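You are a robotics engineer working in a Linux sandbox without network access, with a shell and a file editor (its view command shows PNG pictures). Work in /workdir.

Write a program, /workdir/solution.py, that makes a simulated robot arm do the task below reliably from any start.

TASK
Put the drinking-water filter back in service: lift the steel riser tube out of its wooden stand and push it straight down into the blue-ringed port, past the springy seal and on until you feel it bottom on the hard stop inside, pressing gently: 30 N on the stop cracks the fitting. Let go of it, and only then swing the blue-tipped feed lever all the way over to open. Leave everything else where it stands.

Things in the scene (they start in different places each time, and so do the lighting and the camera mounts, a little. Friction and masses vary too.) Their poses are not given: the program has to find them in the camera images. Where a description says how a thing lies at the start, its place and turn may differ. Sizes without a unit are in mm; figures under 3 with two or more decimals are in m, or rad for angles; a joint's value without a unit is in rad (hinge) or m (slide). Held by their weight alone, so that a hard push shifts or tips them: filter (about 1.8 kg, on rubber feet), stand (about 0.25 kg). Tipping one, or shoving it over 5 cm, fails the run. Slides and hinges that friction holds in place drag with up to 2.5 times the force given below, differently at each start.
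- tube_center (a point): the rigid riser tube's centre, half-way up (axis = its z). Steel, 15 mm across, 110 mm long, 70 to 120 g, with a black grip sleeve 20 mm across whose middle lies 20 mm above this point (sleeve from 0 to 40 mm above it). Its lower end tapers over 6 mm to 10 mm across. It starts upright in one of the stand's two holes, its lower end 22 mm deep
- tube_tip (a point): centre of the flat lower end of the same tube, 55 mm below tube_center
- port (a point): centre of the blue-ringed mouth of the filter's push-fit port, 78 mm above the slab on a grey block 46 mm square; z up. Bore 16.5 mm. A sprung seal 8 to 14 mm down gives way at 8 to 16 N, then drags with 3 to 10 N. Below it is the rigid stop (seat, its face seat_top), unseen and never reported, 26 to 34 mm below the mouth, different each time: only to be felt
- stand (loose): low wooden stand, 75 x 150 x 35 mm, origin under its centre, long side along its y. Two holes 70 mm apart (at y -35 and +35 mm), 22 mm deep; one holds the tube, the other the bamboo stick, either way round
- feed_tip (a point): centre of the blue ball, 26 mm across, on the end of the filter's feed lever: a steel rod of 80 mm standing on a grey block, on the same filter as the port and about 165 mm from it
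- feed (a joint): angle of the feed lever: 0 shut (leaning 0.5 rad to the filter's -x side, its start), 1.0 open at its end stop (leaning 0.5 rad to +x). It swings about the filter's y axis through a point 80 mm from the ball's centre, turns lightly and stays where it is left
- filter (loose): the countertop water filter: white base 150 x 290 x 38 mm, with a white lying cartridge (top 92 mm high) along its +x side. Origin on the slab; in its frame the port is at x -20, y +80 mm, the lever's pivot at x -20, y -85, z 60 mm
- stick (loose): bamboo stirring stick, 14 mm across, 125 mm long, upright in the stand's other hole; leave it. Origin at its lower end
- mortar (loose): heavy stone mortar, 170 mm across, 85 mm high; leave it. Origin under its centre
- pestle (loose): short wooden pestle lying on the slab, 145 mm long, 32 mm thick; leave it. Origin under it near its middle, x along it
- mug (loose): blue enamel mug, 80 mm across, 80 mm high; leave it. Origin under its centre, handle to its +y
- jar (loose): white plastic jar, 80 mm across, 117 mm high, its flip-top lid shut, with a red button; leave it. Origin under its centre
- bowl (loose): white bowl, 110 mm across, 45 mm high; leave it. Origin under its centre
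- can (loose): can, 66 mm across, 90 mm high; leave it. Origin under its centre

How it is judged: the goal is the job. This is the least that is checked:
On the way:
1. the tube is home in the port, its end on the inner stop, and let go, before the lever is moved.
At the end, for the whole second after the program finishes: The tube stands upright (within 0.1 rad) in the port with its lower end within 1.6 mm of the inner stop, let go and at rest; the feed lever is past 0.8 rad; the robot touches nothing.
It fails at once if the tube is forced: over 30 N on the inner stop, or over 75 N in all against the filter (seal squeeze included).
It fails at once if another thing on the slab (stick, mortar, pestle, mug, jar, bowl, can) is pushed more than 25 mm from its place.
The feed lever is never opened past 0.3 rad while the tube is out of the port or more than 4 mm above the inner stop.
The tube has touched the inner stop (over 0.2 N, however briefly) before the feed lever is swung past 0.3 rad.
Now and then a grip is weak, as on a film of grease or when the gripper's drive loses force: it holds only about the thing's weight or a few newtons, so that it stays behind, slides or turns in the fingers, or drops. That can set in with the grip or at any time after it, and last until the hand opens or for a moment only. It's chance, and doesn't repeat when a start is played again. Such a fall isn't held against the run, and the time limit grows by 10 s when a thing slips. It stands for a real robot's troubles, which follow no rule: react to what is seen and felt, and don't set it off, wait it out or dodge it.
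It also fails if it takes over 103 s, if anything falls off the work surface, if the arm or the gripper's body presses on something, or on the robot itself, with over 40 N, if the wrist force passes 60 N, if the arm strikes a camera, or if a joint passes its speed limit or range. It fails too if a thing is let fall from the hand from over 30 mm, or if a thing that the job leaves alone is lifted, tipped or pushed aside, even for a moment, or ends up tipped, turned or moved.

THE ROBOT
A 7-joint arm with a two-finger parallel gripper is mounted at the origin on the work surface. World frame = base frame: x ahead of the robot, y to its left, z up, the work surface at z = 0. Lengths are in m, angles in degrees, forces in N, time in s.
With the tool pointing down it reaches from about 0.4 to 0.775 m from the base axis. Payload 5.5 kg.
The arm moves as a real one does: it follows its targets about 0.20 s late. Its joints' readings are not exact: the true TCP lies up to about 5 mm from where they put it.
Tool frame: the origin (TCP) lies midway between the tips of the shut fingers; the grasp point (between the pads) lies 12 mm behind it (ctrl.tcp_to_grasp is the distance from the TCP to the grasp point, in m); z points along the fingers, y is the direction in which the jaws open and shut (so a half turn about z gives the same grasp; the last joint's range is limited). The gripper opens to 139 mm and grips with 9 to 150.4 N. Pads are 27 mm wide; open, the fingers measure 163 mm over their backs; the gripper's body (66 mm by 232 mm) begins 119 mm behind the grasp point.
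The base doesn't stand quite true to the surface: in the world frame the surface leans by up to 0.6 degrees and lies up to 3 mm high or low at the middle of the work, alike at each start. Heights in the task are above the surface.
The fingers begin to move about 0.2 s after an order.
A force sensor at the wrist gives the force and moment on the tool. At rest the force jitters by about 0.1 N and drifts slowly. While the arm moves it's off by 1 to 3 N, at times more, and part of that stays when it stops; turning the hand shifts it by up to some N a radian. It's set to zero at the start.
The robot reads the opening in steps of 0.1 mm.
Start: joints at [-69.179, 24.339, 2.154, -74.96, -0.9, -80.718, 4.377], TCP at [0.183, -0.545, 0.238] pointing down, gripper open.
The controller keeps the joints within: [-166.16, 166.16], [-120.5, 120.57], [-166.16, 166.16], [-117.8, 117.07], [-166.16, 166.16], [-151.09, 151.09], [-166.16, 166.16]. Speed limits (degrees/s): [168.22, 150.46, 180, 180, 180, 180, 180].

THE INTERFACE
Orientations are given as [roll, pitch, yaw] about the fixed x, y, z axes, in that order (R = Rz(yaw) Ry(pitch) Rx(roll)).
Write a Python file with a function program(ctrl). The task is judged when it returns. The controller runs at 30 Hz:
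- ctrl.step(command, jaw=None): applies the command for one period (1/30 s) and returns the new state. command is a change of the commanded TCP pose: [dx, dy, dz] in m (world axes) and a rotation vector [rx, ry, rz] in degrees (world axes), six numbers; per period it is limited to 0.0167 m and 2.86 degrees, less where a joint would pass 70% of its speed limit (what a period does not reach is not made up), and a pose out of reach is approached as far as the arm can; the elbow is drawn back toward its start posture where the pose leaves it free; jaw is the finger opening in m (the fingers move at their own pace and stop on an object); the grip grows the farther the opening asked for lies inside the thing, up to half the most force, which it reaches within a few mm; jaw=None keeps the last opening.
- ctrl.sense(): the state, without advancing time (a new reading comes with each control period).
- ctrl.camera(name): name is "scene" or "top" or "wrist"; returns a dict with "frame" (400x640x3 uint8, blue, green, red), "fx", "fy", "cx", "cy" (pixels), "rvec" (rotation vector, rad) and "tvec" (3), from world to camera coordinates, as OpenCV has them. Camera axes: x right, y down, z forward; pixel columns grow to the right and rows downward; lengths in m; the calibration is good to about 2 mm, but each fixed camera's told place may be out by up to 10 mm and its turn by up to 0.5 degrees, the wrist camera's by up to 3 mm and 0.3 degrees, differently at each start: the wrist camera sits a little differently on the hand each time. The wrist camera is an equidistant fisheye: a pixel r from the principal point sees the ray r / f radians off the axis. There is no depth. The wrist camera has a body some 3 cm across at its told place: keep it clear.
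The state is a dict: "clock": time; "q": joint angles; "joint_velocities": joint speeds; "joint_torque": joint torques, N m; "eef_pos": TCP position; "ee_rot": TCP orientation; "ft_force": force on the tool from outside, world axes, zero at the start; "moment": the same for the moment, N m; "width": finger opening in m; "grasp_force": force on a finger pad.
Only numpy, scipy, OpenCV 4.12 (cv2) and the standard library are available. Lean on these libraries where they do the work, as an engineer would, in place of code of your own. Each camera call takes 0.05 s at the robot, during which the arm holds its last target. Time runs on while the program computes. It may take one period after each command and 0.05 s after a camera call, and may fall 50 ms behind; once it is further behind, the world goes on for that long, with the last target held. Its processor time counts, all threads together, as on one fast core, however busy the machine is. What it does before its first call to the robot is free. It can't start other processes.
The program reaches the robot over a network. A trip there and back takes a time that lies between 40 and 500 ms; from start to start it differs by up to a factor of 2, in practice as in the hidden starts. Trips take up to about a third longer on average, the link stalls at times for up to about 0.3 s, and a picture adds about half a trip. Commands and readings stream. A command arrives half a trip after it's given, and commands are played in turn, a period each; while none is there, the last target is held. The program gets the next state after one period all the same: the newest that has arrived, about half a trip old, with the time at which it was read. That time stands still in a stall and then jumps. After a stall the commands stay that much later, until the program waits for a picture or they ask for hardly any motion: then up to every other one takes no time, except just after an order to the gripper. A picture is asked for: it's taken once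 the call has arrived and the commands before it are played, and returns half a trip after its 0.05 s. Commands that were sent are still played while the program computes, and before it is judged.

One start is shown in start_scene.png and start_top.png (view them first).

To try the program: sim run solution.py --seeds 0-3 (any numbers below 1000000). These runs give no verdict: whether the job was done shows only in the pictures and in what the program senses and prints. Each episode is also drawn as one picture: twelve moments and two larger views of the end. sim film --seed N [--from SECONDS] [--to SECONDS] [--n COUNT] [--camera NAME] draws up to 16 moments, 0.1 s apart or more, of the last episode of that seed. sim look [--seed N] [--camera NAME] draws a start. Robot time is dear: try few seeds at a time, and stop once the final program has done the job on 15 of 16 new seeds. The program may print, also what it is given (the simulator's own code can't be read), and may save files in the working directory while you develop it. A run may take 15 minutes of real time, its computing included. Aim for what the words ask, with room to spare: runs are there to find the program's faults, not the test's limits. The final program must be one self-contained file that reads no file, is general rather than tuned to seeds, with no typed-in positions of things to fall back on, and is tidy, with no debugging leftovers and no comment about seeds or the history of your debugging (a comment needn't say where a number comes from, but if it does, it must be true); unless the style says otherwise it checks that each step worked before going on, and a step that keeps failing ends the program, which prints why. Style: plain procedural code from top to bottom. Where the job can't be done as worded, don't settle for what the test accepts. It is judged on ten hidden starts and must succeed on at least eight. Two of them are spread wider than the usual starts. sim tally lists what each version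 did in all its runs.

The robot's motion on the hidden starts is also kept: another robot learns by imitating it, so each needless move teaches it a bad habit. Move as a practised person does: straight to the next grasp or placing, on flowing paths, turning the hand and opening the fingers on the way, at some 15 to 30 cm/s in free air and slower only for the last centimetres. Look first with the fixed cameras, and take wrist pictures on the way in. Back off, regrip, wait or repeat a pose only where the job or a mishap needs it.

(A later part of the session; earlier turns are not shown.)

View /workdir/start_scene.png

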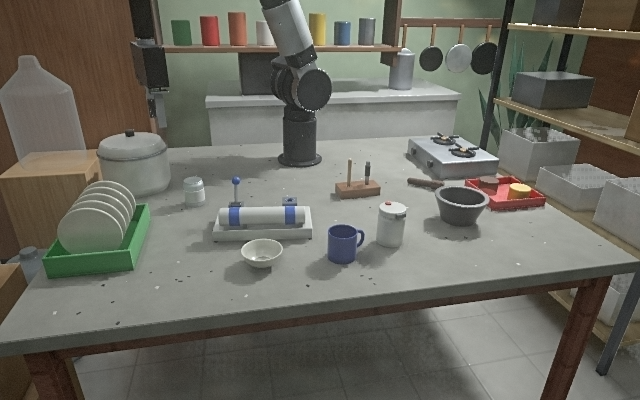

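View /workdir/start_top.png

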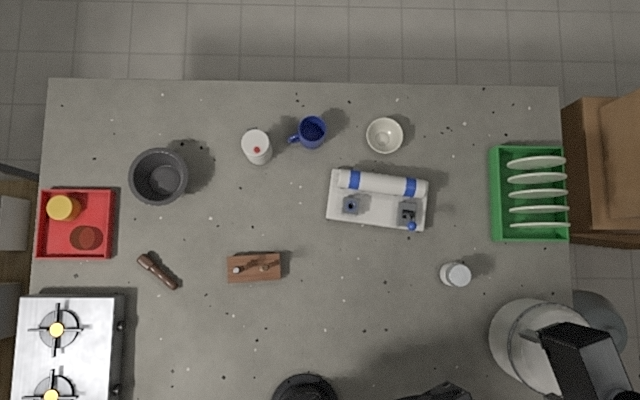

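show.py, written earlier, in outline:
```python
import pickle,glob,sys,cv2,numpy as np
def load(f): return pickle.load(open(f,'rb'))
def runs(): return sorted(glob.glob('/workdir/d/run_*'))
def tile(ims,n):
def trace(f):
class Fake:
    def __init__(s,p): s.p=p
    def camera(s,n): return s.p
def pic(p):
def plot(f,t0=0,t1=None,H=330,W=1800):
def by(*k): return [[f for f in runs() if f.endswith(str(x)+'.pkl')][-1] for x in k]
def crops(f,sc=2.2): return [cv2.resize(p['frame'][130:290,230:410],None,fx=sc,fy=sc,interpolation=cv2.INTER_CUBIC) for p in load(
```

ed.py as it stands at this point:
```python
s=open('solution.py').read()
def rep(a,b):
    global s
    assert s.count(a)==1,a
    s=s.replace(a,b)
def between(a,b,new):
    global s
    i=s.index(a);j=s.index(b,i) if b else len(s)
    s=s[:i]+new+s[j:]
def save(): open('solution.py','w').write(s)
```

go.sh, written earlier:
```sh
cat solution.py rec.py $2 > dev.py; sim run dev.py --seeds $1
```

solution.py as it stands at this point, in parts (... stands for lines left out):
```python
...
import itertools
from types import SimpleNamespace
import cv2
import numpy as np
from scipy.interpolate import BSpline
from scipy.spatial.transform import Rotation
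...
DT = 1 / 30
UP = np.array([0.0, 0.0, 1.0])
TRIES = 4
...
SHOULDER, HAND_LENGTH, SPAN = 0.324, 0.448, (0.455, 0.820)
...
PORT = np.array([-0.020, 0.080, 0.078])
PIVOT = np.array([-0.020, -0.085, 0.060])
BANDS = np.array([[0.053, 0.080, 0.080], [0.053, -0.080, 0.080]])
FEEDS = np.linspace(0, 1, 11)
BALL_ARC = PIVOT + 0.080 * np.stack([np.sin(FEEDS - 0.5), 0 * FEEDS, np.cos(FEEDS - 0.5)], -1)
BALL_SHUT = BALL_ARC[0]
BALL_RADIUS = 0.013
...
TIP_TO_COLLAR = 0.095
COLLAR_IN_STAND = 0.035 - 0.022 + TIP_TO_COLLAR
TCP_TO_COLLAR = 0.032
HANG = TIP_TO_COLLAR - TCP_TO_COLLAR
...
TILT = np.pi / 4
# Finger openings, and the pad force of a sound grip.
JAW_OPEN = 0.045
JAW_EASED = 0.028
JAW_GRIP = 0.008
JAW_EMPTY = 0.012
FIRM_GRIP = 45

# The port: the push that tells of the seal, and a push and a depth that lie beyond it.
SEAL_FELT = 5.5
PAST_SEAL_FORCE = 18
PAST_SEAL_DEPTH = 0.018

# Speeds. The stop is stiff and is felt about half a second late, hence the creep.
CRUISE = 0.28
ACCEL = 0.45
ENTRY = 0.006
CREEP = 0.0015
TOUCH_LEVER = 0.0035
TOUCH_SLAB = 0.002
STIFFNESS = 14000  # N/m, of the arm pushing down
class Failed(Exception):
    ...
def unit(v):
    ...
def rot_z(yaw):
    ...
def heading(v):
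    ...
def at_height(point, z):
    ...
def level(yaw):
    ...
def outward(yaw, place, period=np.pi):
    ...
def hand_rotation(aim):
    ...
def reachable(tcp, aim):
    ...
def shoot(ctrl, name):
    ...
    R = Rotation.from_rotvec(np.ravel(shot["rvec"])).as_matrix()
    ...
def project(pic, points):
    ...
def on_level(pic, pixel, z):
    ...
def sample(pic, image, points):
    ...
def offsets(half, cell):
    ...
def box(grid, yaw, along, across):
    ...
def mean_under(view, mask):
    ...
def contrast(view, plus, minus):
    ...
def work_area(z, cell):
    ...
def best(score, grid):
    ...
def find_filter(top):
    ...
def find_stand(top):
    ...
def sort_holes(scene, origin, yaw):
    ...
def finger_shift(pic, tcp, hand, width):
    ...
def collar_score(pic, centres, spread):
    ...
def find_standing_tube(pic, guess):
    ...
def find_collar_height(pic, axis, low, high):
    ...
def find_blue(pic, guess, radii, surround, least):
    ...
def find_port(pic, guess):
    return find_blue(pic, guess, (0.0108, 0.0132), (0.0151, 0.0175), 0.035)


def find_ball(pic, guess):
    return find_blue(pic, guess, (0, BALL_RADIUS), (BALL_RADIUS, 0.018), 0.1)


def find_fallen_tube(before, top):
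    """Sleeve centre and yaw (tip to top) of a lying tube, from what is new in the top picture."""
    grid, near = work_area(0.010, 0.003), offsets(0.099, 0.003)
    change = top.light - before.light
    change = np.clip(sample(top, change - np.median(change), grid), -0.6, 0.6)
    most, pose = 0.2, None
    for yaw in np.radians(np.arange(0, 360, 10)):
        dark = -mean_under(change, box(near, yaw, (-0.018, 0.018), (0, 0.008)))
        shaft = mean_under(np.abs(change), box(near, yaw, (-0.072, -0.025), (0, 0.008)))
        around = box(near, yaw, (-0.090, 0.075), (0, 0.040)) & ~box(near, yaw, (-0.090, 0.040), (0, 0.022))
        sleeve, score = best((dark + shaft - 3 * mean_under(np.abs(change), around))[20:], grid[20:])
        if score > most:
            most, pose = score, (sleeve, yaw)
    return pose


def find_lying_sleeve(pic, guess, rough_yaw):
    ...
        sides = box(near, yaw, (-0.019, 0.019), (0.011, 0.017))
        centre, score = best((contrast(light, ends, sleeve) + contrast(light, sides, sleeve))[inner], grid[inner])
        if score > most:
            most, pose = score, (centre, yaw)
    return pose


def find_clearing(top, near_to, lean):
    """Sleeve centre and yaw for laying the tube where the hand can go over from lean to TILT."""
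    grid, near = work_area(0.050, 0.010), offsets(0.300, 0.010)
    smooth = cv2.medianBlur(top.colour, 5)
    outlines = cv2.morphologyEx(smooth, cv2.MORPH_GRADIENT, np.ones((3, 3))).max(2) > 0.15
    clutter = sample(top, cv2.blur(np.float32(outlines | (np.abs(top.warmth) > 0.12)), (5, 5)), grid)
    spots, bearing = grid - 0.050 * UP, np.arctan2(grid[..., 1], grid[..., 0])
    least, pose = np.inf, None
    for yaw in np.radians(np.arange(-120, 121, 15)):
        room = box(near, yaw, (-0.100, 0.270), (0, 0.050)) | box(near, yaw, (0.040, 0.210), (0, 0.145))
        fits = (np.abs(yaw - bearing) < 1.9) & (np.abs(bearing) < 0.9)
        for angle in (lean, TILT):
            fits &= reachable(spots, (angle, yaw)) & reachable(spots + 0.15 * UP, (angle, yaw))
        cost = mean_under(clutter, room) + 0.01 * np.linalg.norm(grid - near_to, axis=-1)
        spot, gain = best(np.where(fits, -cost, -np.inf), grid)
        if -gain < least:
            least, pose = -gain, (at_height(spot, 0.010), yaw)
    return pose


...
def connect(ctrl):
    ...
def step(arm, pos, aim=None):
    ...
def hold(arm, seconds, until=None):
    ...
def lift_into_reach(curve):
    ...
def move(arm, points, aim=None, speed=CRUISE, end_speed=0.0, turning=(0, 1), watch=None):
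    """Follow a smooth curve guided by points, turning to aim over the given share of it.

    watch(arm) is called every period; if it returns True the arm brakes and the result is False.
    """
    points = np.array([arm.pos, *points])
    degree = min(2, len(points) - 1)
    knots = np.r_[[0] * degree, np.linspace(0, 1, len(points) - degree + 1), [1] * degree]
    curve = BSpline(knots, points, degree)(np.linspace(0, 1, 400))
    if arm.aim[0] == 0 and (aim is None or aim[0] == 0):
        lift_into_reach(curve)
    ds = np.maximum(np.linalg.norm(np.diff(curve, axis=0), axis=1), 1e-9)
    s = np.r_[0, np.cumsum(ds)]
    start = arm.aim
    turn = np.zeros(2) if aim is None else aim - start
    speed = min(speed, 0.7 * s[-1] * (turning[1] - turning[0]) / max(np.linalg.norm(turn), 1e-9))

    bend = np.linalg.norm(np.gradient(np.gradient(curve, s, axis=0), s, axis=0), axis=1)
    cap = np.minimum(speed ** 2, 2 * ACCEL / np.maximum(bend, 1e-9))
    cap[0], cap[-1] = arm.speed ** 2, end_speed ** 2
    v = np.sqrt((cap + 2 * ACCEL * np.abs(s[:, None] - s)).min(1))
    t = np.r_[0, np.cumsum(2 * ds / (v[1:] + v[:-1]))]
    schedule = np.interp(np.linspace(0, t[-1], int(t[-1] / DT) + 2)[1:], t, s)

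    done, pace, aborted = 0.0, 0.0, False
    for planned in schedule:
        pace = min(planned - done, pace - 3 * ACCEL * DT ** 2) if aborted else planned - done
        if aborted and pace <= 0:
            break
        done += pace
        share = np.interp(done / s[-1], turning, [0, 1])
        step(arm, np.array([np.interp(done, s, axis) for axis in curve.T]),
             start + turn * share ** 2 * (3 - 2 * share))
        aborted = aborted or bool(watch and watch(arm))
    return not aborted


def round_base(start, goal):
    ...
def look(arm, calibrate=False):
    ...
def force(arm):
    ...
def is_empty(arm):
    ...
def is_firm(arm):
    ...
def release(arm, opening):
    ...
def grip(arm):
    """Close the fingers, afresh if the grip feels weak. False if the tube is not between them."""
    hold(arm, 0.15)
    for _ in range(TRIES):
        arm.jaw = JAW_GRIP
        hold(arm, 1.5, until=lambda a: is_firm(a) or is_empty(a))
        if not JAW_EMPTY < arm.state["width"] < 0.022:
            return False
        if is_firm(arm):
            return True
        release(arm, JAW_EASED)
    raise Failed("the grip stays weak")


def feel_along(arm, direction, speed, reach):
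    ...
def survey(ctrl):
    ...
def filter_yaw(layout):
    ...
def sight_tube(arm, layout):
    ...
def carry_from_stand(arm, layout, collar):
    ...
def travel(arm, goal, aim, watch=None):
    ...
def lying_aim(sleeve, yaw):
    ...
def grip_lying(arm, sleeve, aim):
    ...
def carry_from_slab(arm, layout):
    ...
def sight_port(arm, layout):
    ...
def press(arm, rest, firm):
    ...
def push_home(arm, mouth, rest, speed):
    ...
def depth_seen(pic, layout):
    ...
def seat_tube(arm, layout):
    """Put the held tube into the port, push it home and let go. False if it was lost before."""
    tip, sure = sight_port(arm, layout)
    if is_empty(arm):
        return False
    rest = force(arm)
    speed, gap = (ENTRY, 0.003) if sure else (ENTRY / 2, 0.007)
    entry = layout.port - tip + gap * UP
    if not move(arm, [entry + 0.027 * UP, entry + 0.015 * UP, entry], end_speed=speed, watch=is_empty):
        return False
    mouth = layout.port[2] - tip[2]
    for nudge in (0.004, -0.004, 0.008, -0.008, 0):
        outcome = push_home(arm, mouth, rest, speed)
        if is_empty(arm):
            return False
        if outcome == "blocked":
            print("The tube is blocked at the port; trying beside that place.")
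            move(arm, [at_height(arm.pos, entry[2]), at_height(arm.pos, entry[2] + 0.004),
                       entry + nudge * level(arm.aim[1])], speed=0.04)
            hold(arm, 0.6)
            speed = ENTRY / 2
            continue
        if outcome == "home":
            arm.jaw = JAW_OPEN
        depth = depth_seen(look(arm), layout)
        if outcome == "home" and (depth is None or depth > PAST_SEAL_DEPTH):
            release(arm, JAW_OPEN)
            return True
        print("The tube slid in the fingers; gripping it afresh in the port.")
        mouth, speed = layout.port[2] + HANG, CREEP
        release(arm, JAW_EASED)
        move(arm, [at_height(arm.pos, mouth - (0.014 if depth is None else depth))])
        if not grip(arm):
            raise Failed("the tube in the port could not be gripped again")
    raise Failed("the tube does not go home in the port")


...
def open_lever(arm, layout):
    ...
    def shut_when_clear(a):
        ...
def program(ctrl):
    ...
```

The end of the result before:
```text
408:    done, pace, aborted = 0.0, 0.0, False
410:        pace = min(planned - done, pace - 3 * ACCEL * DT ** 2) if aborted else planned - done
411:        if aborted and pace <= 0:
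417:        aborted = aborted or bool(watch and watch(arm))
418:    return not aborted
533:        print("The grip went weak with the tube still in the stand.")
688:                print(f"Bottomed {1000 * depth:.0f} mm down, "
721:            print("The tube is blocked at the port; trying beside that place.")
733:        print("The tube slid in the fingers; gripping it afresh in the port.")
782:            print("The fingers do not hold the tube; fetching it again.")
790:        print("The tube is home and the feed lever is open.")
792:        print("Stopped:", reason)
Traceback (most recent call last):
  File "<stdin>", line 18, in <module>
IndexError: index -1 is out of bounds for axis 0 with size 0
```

```bash
cd /workdir; cat > clear.py <<'E'
import numpy as np, solution as S
from types import SimpleNamespace as N
from scipy.signal import lfilter
class C:
    def __init__(s,p): s.p=p.copy();s.P=[]
    def step(s,c,j): s.p=s.p+c[:3];s.P.append(s.p);return dict(width=.019,grasp_force=75,eef_pos=s.p)
rng=np.random.default_rng(0);res=[]
for i in range(400):
    tube=np.array([rng.uniform(.36,.66),rng.uniform(.04,.38),0]);sy=rng.uniform(-1,1);port=np.array([rng.uniform(.4,.68),rng.uniform(-.25,.03),.078]);fy=rng.uniform(-.5,.5)
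    stick=tube+rng.choice([-1,1])*.07*S.rot_z(sy)[:,1]
    if np.hypot(*tube[:2])<.41 or np.hypot(*port[:2])<.41 or min(np.linalg.norm((x-port)[:2]) for x in (tube,stick))<.12: continue
    p=S.at_height(tube,.175)-.04*S.level(sy);aim=np.array([0,sy]);c=C(p)
    arm=N(ctrl=c,pos=p,aim=aim,hand=S.hand_rotation(aim),speed=0,jaw=None,state=None)
    L=N(port=port,ball=port+S.rot_z(fy)@(S.BALL_SHUT-S.PORT),tube=tube,stick=stick)
    S.carry_from_stand(arm,L,S.at_height(tube,.108));P=np.array(c.P);P=P[P[:,2].argmin():];P=np.vstack([P,[P[-1]]*20])
    a=1/7;F=lfilter([a],[1,a-1],P-P[0],axis=0)+P[0];out=[]
    for Q in (P,F):
        out+=[np.linalg.norm((Q-stick)[Q[:,2]-.063<.145,:2],axis=1).min(),np.linalg.norm((Q-tube)[Q[:,2]-.063<.037,:2],axis=1).max()]
    res.append(out)
res=np.array(res);print(len(res),'stick axis distance',np.percentile(res[:,[0,2]],[0,5],axis=0),'drift while in hole max',res[:,[1,3]].max(0))
E
python3 clear.py
```

```text
354 stick axis distance [[0.03390982 0.02883439]
 [0.04151279 0.03503015]] drift while in hole max [1.24126708e-16 1.11022302e-16]
```

```bash
cd /workdir; sh go.sh 23-24 inj.py; python3 -c "
from show import *
F=runs()[-2:];ims=[]
for f in F:
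    P=load(f)['pics'];W=[p['frame'] for p in P if p['name']=='wrist'];ims+=[[p['frame'] for p in P if p['name']=='top'][-1]]+(W[2:]+[W[-1]*0]*5)[:5]
cv2.imwrite('m.png',np.vstack([tile(ims,3)]+[plot(f,W=1920,H=260) for f in F]))"
```

View /workdir/m.png

```text
seed 23: ran (98.07 s, 4.07 s of it while the program computed)
  peaks (forces smoothed over 0.04 s; joint_speed as a share of its limit): {'wrist_N': 19.53, 'joint_speed': 0.53}
  printed:
    The grip went weak with the tube still in the stand.
    The grip went weak with the tube still in the stand.
    The fingers do not hold the tube; fetching it again.
    The tube slid in the fingers; gripping it afresh in the port.
    The tube slid in the fingers; gripping it afresh in the port.
    Bottomed 20 mm down, 10 N above the seal's drag of 10 N.
    The tube is home and the feed lever is open.
    /workdir/d/run_1799220991407.pkl
seed 24: ran (81.58 s, 2.67 s of it while the program computed)
  peaks (forces smoothed over 0.04 s; joint_speed as a share of its limit): {'wrist_N': 18.12, 'joint_speed': 0.58}
  printed:
    The fingers do not hold the tube; fetching it again.
    Bottomed 30 mm down, 9 N above the seal's drag of 10 N.
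    The tube is home and the feed lever is open.
    /workdir/d/run_1799220947308.pkl
seed 23 drawn, picture: /workdir/pics/film_31_23.png
seed 24 drawn, picture: /workdir/pics/film_31_24.png
2 run
```

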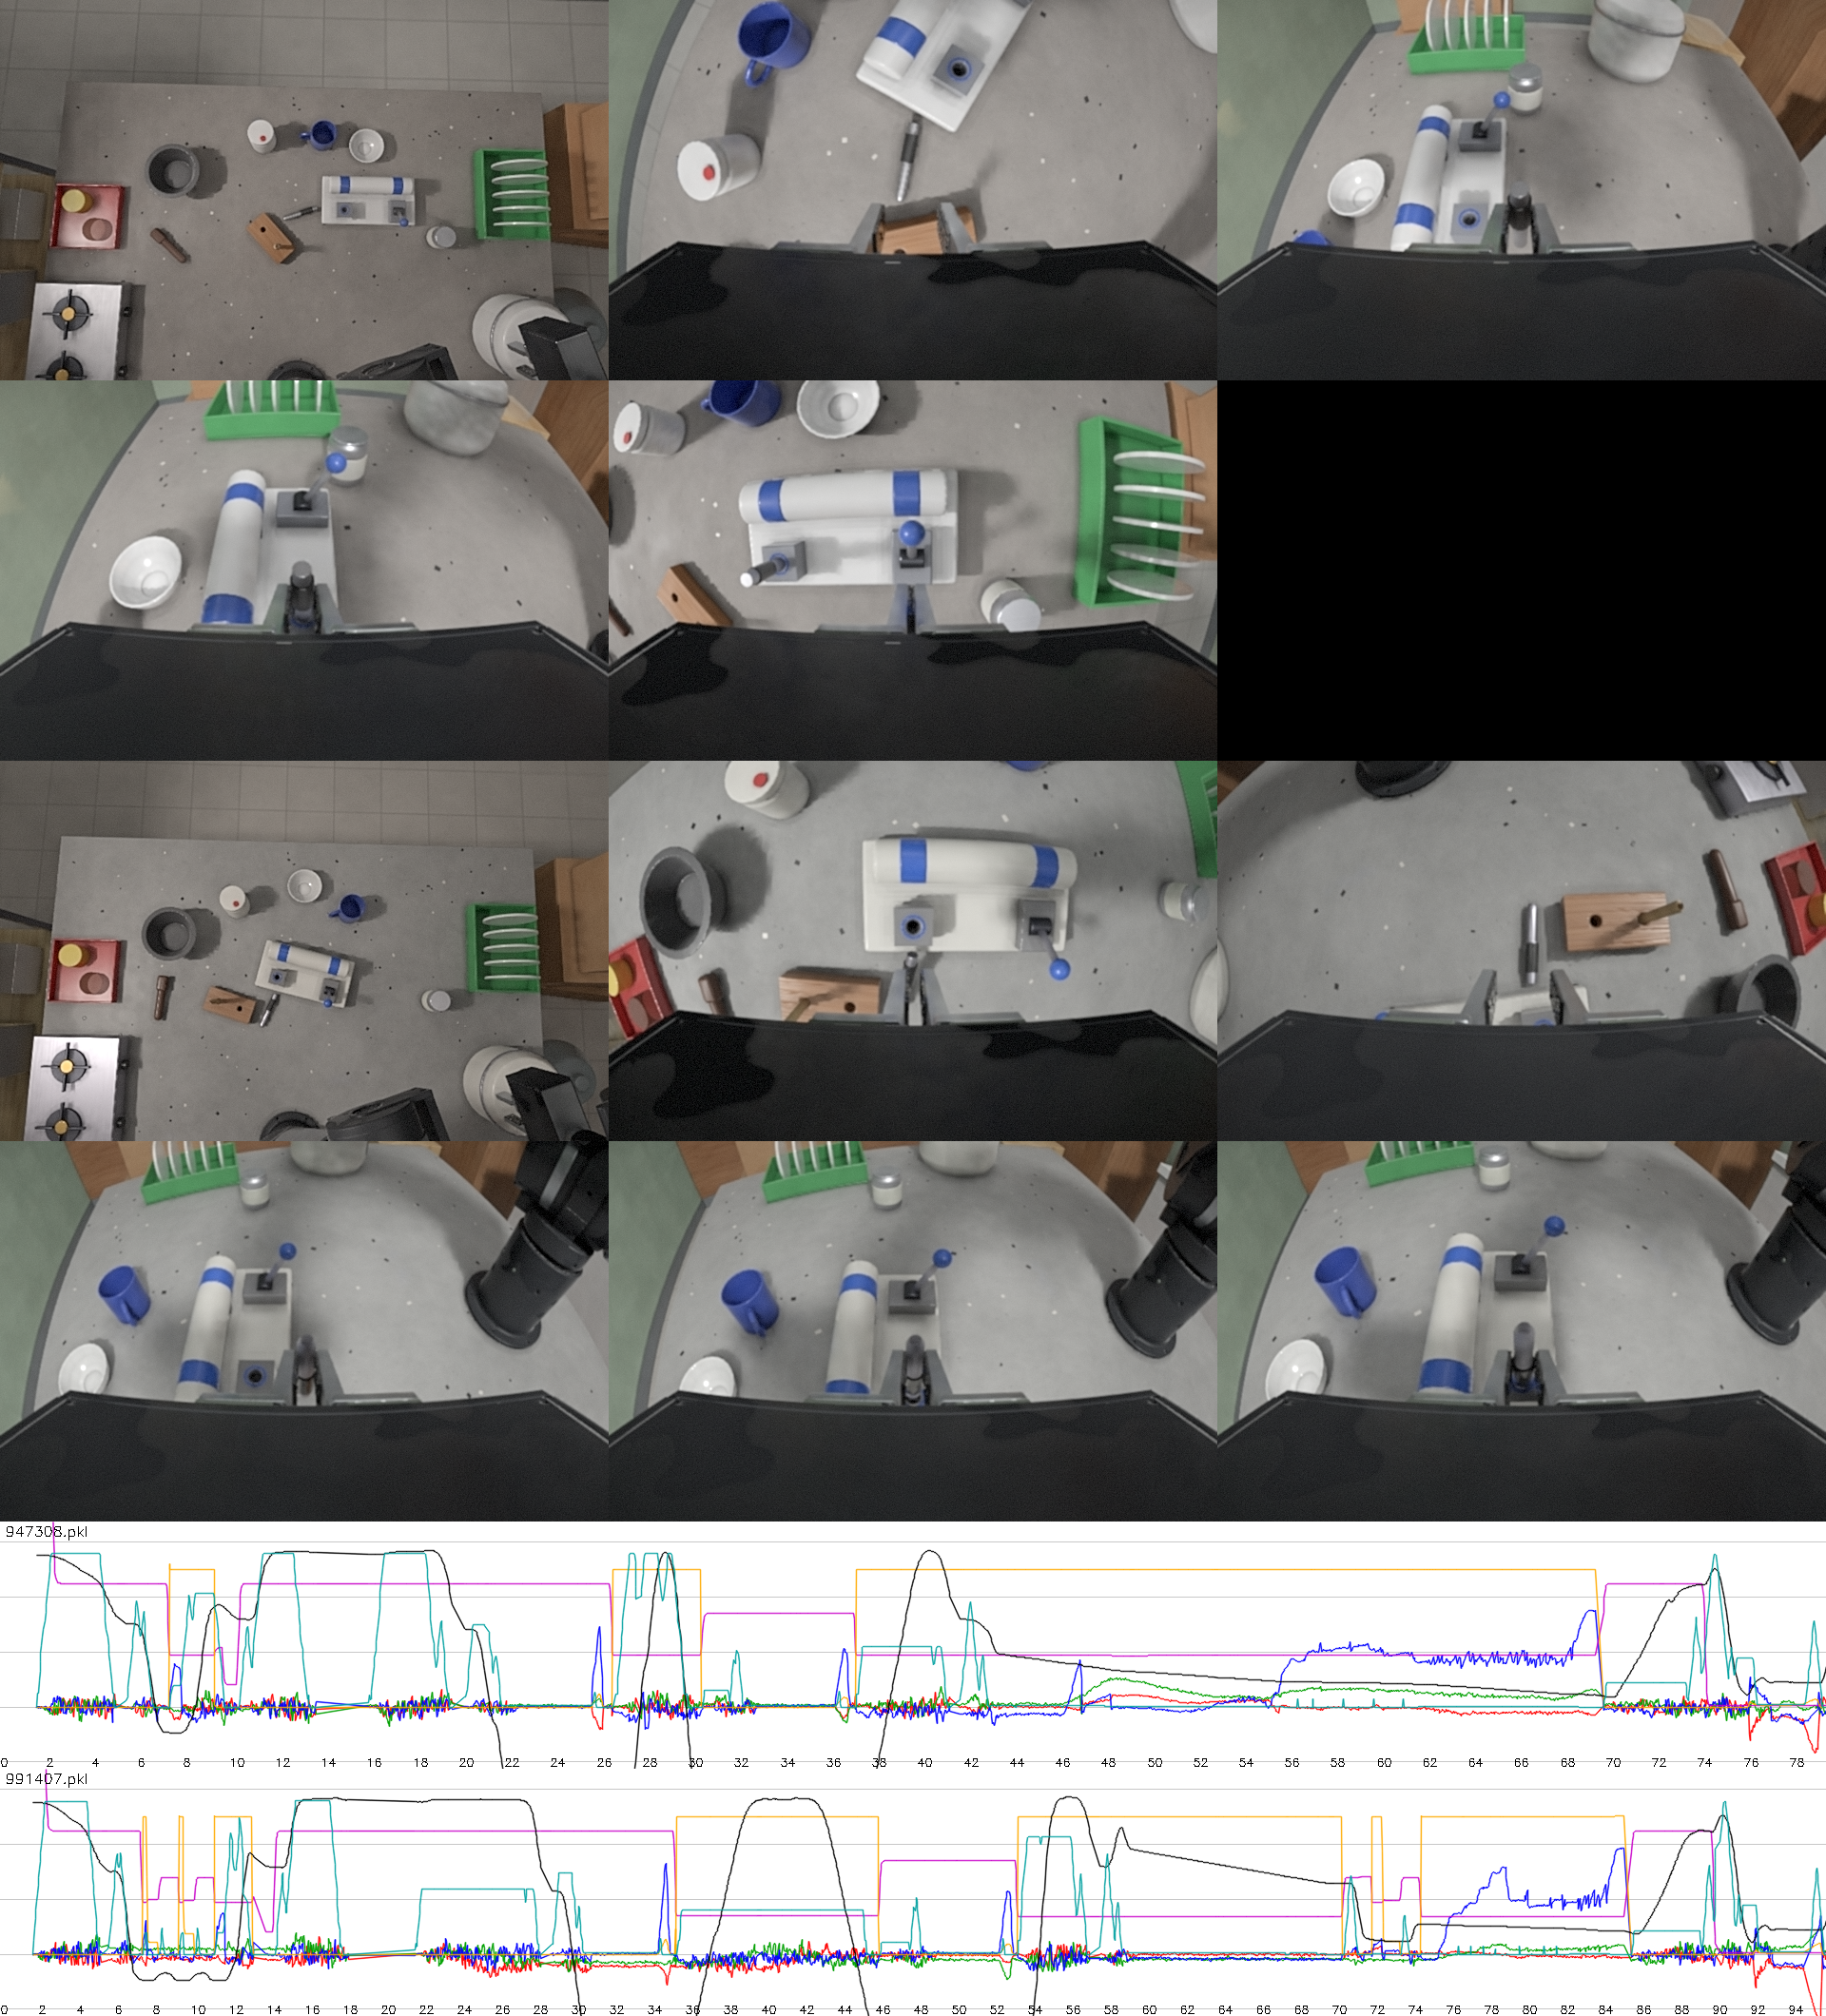

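```bash
cd /workdir; python3 -c "
from show import *
import solution as S
f=by(991407)[0];P=load(f)['pics'];T=[p for p in P if p['name']=='top'];W=[p for p in P if p['name']=='wrist']
r=S.find_fallen_tube(pic(T[0]),pic(T[1]));print(r,S.project(pic(T[1]),r[0]));q=S.find_lying_sleeve(pic(W[3]),*r);print(q,S.project(pic(W[3]),q[0]))
d=np.uint8(np.clip(128+2*(T[1]['frame'].astype(int)-T[0]['frame']),0,255))
z=lambda im,y,x,n:cv2.resize(im[y:y+n,x:x+n],(600,600),interpolation=cv2.INTER_CUBIC)
cv2.imwrite('m.png',tile([z(T[1]['frame'],220,245,80),z(d,220,245,80),z(W[3]['frame'],130,260,130),z(W[4]['frame'],170,260,120),z(W[-2]['frame'],170,260,120),z(W[-1]['frame'],150,120,130)],3))"
```

View /workdir/m.png

```text
(array([0.379, 0.079, 0.01 ]), np.float64(2.792526803190927)) [281.78114262 271.87453466]
(array([0.376, 0.082, 0.01 ]), np.float64(2.5830872929516078)) [320.82190258 166.5120872 ]
```

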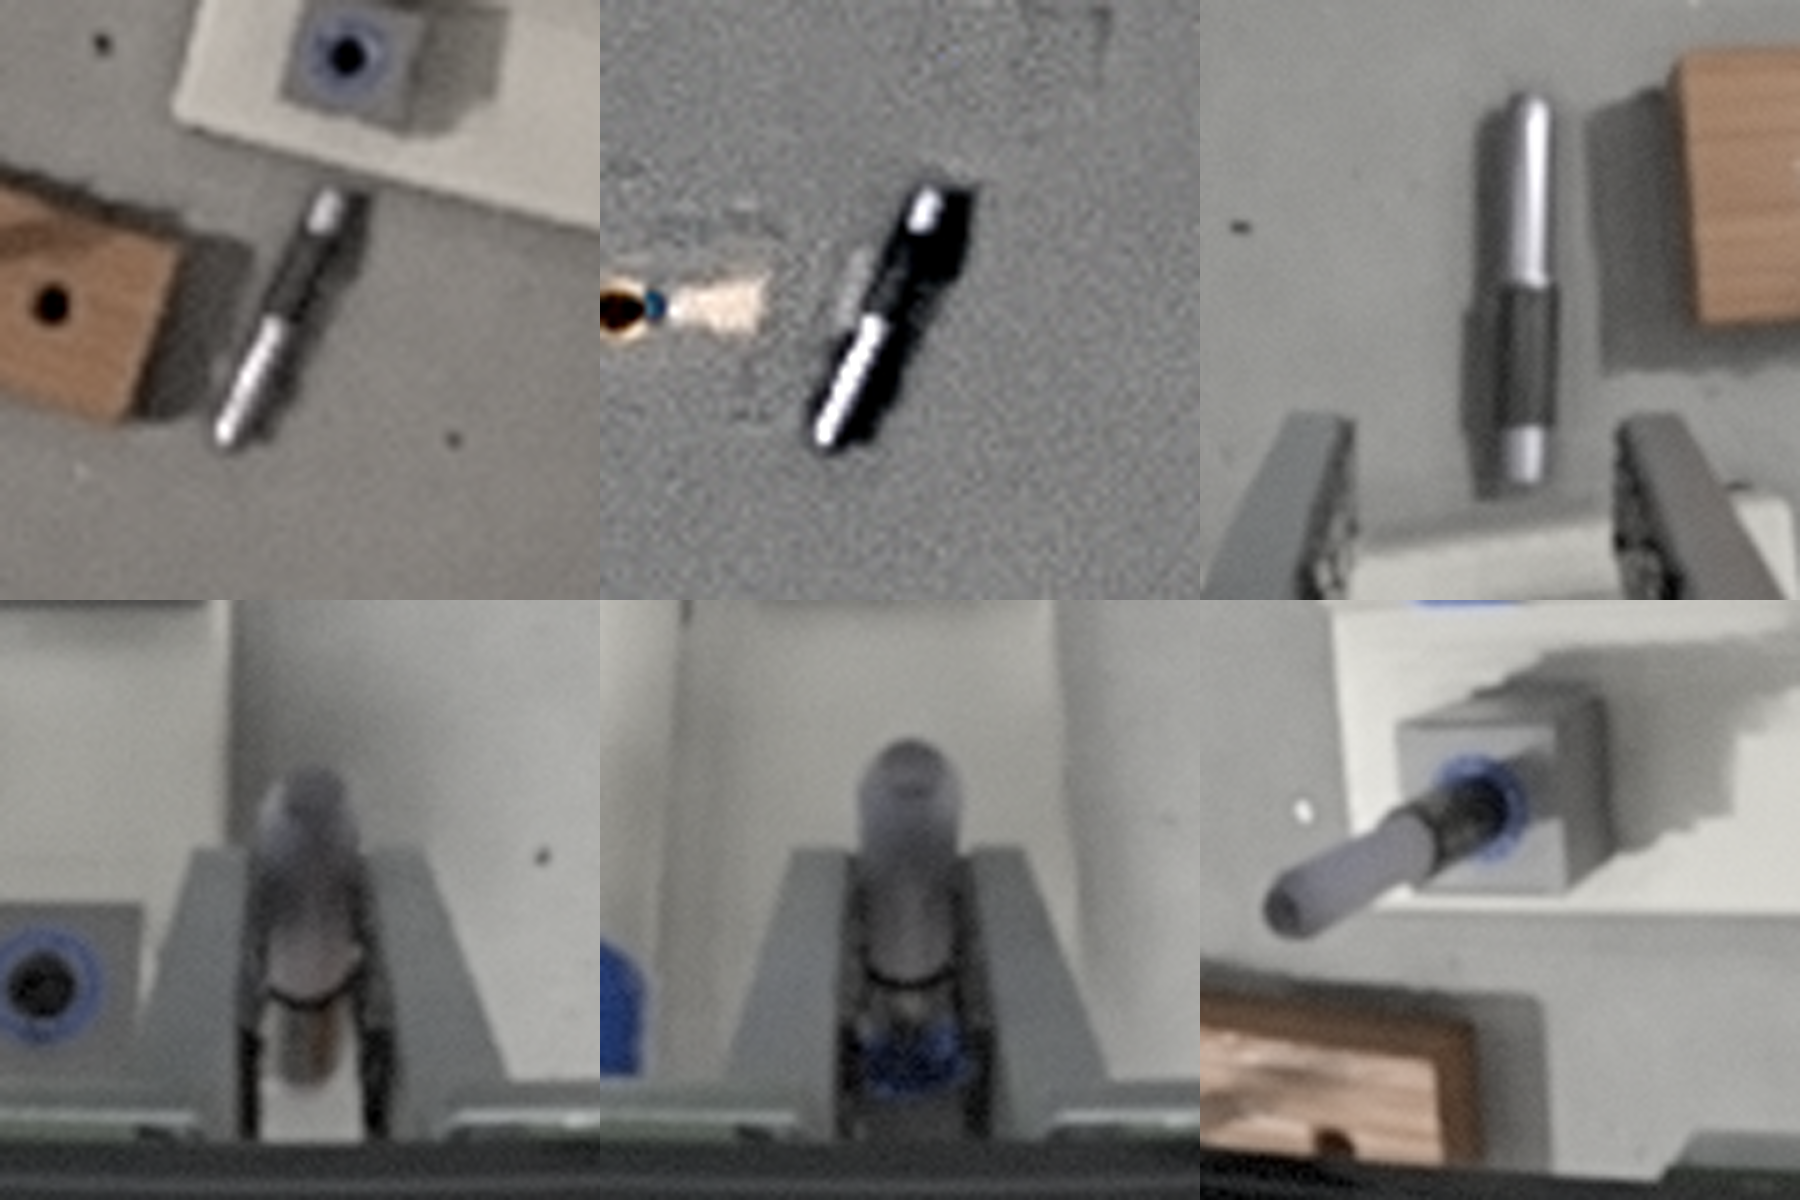

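```bash
cd /workdir; python3 - <<'E'
from ed import *
between("def find_fallen_tube","def find_clearing",'''def sleeve_score(light, near, yaw):
    """How much darker a sleeve lying along yaw is than the steel at each of its ends."""
    sleeve = box(near, yaw, (-0.018, 0.018), (0, 0.005))
    shaft, stub = (box(near, yaw, span, (0, 0.005)) for span in ((-0.060, -0.022), (0.022, 0.033)))
    return np.minimum(contrast(light, shaft, sleeve), contrast(light, stub, sleeve))


def find_fallen_tube(before, top):
    """Sleeve centre and yaw (tip to top) of a lying tube, from what is new in the top picture."""
    grid, near = work_area(0.010, 0.003), offsets(0.099, 0.003)
    change = top.light - before.light
    change = sample(top, change - np.median(change), grid)
    new = np.minimum(np.abs(change), 0.4)
    most, pose = 0.3, None
    for yaw in np.radians(np.arange(0, 360, 10)):
        tube = box(near, yaw, (-0.072, 0.033), (0, 0.009))
        around = box(near, yaw, (-0.090, 0.075), (0, 0.045)) & ~box(near, yaw, (-0.090, 0.042), (0, 0.027))
        alone = mean_under(new, tube) - 2 * mean_under(new, around)
        sleeve, score = best((2 * alone + np.minimum(sleeve_score(change, near, yaw), 0.5))[20:], grid[20:])
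        if score > most:
            most, pose = score, (sleeve, yaw)
    return pose


def find_lying_sleeve(pic, guess, rough_yaw):
    """Sleeve centre and yaw of a lying tube seen closely."""
    grid, near = guess + offsets(0.093, 0.001), offsets(0.063, 0.001)
    light = sample(pic, pic.light, grid)
    inner = np.s_[63:-63, 63:-63]
    most, pose = 0.3, None
    for yaw in rough_yaw + np.radians(np.arange(-15, 16, 3)):
        sleeve = box(near, yaw, (-0.020, 0.020), (0, 0.010))
        rim = box(near, yaw, (-0.025, 0.025), (0, 0.014)) & ~sleeve
        centre, score = best((sleeve_score(light, near, yaw) + contrast(light, rim, sleeve))[inner], grid[inner])
        if score > most:
            most, pose = score, (centre, yaw)
    return pose


''')
rep("TRIES = 4","TRIES = 6")
rep("min(speed, 0.7 * s[-1]","min(speed, 0.85 * s[-1]")
rep("False if the tube is not between them.","False if the sleeve is not between them.")
rep("""        if not JAW_EMPTY < arm.state["width"] < 0.022:
            return False""","""        if not 0.017 < arm.state["width"] < 0.022:
            return False""")
rep("PAST_SEAL_DEPTH = 0.018","PAST_SEAL_DEPTH = 0.018\nHOME_DEPTH = 0.023")
rep("# The port: the push that tells of the seal, and a push and a depth that lie beyond it.","# The port: the push that tells of the seal, a push and a depth beyond it, and the least depth of home.")
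rep("""        depth = depth_seen(look(arm), layout)
        if outcome == "home" and (depth is None or depth > PAST_SEAL_DEPTH):
""","""        felt_depth = mouth - arm.state["eef_pos"][2] if outcome == "home" else 0.014
        depth = depth_seen(look(arm), layout) or felt_depth
        if outcome == "home" and depth > HOME_DEPTH:
""")
rep("mouth - (0.014 if depth is None else depth))","mouth - depth)")
save()
E
python3 -c "
from show import *
import solution as S, vis
log=[];ob=S.best
def b(score,grid):
    r=ob(score,grid);log.append(round(float(r[1]),2));return r
S.best=b
ims=[]
def draw(p,r,n):
    q=pic(p);c=S.project(q,r[0]);t=S.project(q,r[0]-.075*S.level(r[1]));x,y=np.int32(c)-n//2;k=400/n
    im=cv2.resize(cv2.copyMakeBorder(p['frame'],0,99,0,0,0)[y:y+n,x:x+n],(400,400),interpolation=cv2.INTER_CUBIC);f=lambda u:tuple(np.int32((u-[x,y]+.5)*k))
    cv2.circle(im,f(c),4,(0,255,0),-1);cv2.circle(im,f(t),4,(0,0,255),-1);ims.append(im)
for f in by(863013,107229,947308,991407):
    P=load(f)['pics'];i=[k for k,p in enumerate(P) if p['name']=='top'][1];log.clear();r=S.find_fallen_tube(pic(P[0]),pic(P[i]));k=int(np.argmax(log));print(f[-10:],'top',max(log),'flipped',max(log[(k+d)%36] for d in range(14,23)));draw(P[i],r,70)
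    if '863013' not in f: log.clear();q=S.find_lying_sleeve(pic(P[i+1]),*r);print('  wrist',max(log));draw(P[i+1],q,150)
for f,g,y in zip(by(514139,515919),([372,178],[226,200]),(-1.3,2.1)):
    p=load(f)['pics'][-2];log.clear();q=S.find_lying_sleeve(pic(p),vis.unproject(p,g,.01),y);print(max(log));draw(p,q,110)
cv2.imwrite('m.png',tile(ims,5))"
```

View /workdir/m.png

```text
863013.pkl top 1.04 flipped 0.85
107229.pkl top 0.94 flipped 0.83
  wrist 0.91
947308.pkl top 0.95 flipped 0.86
  wrist 1.07
991407.pkl top 1.1 flipped 0.86
  wrist 1.06
0.93
0.8
```

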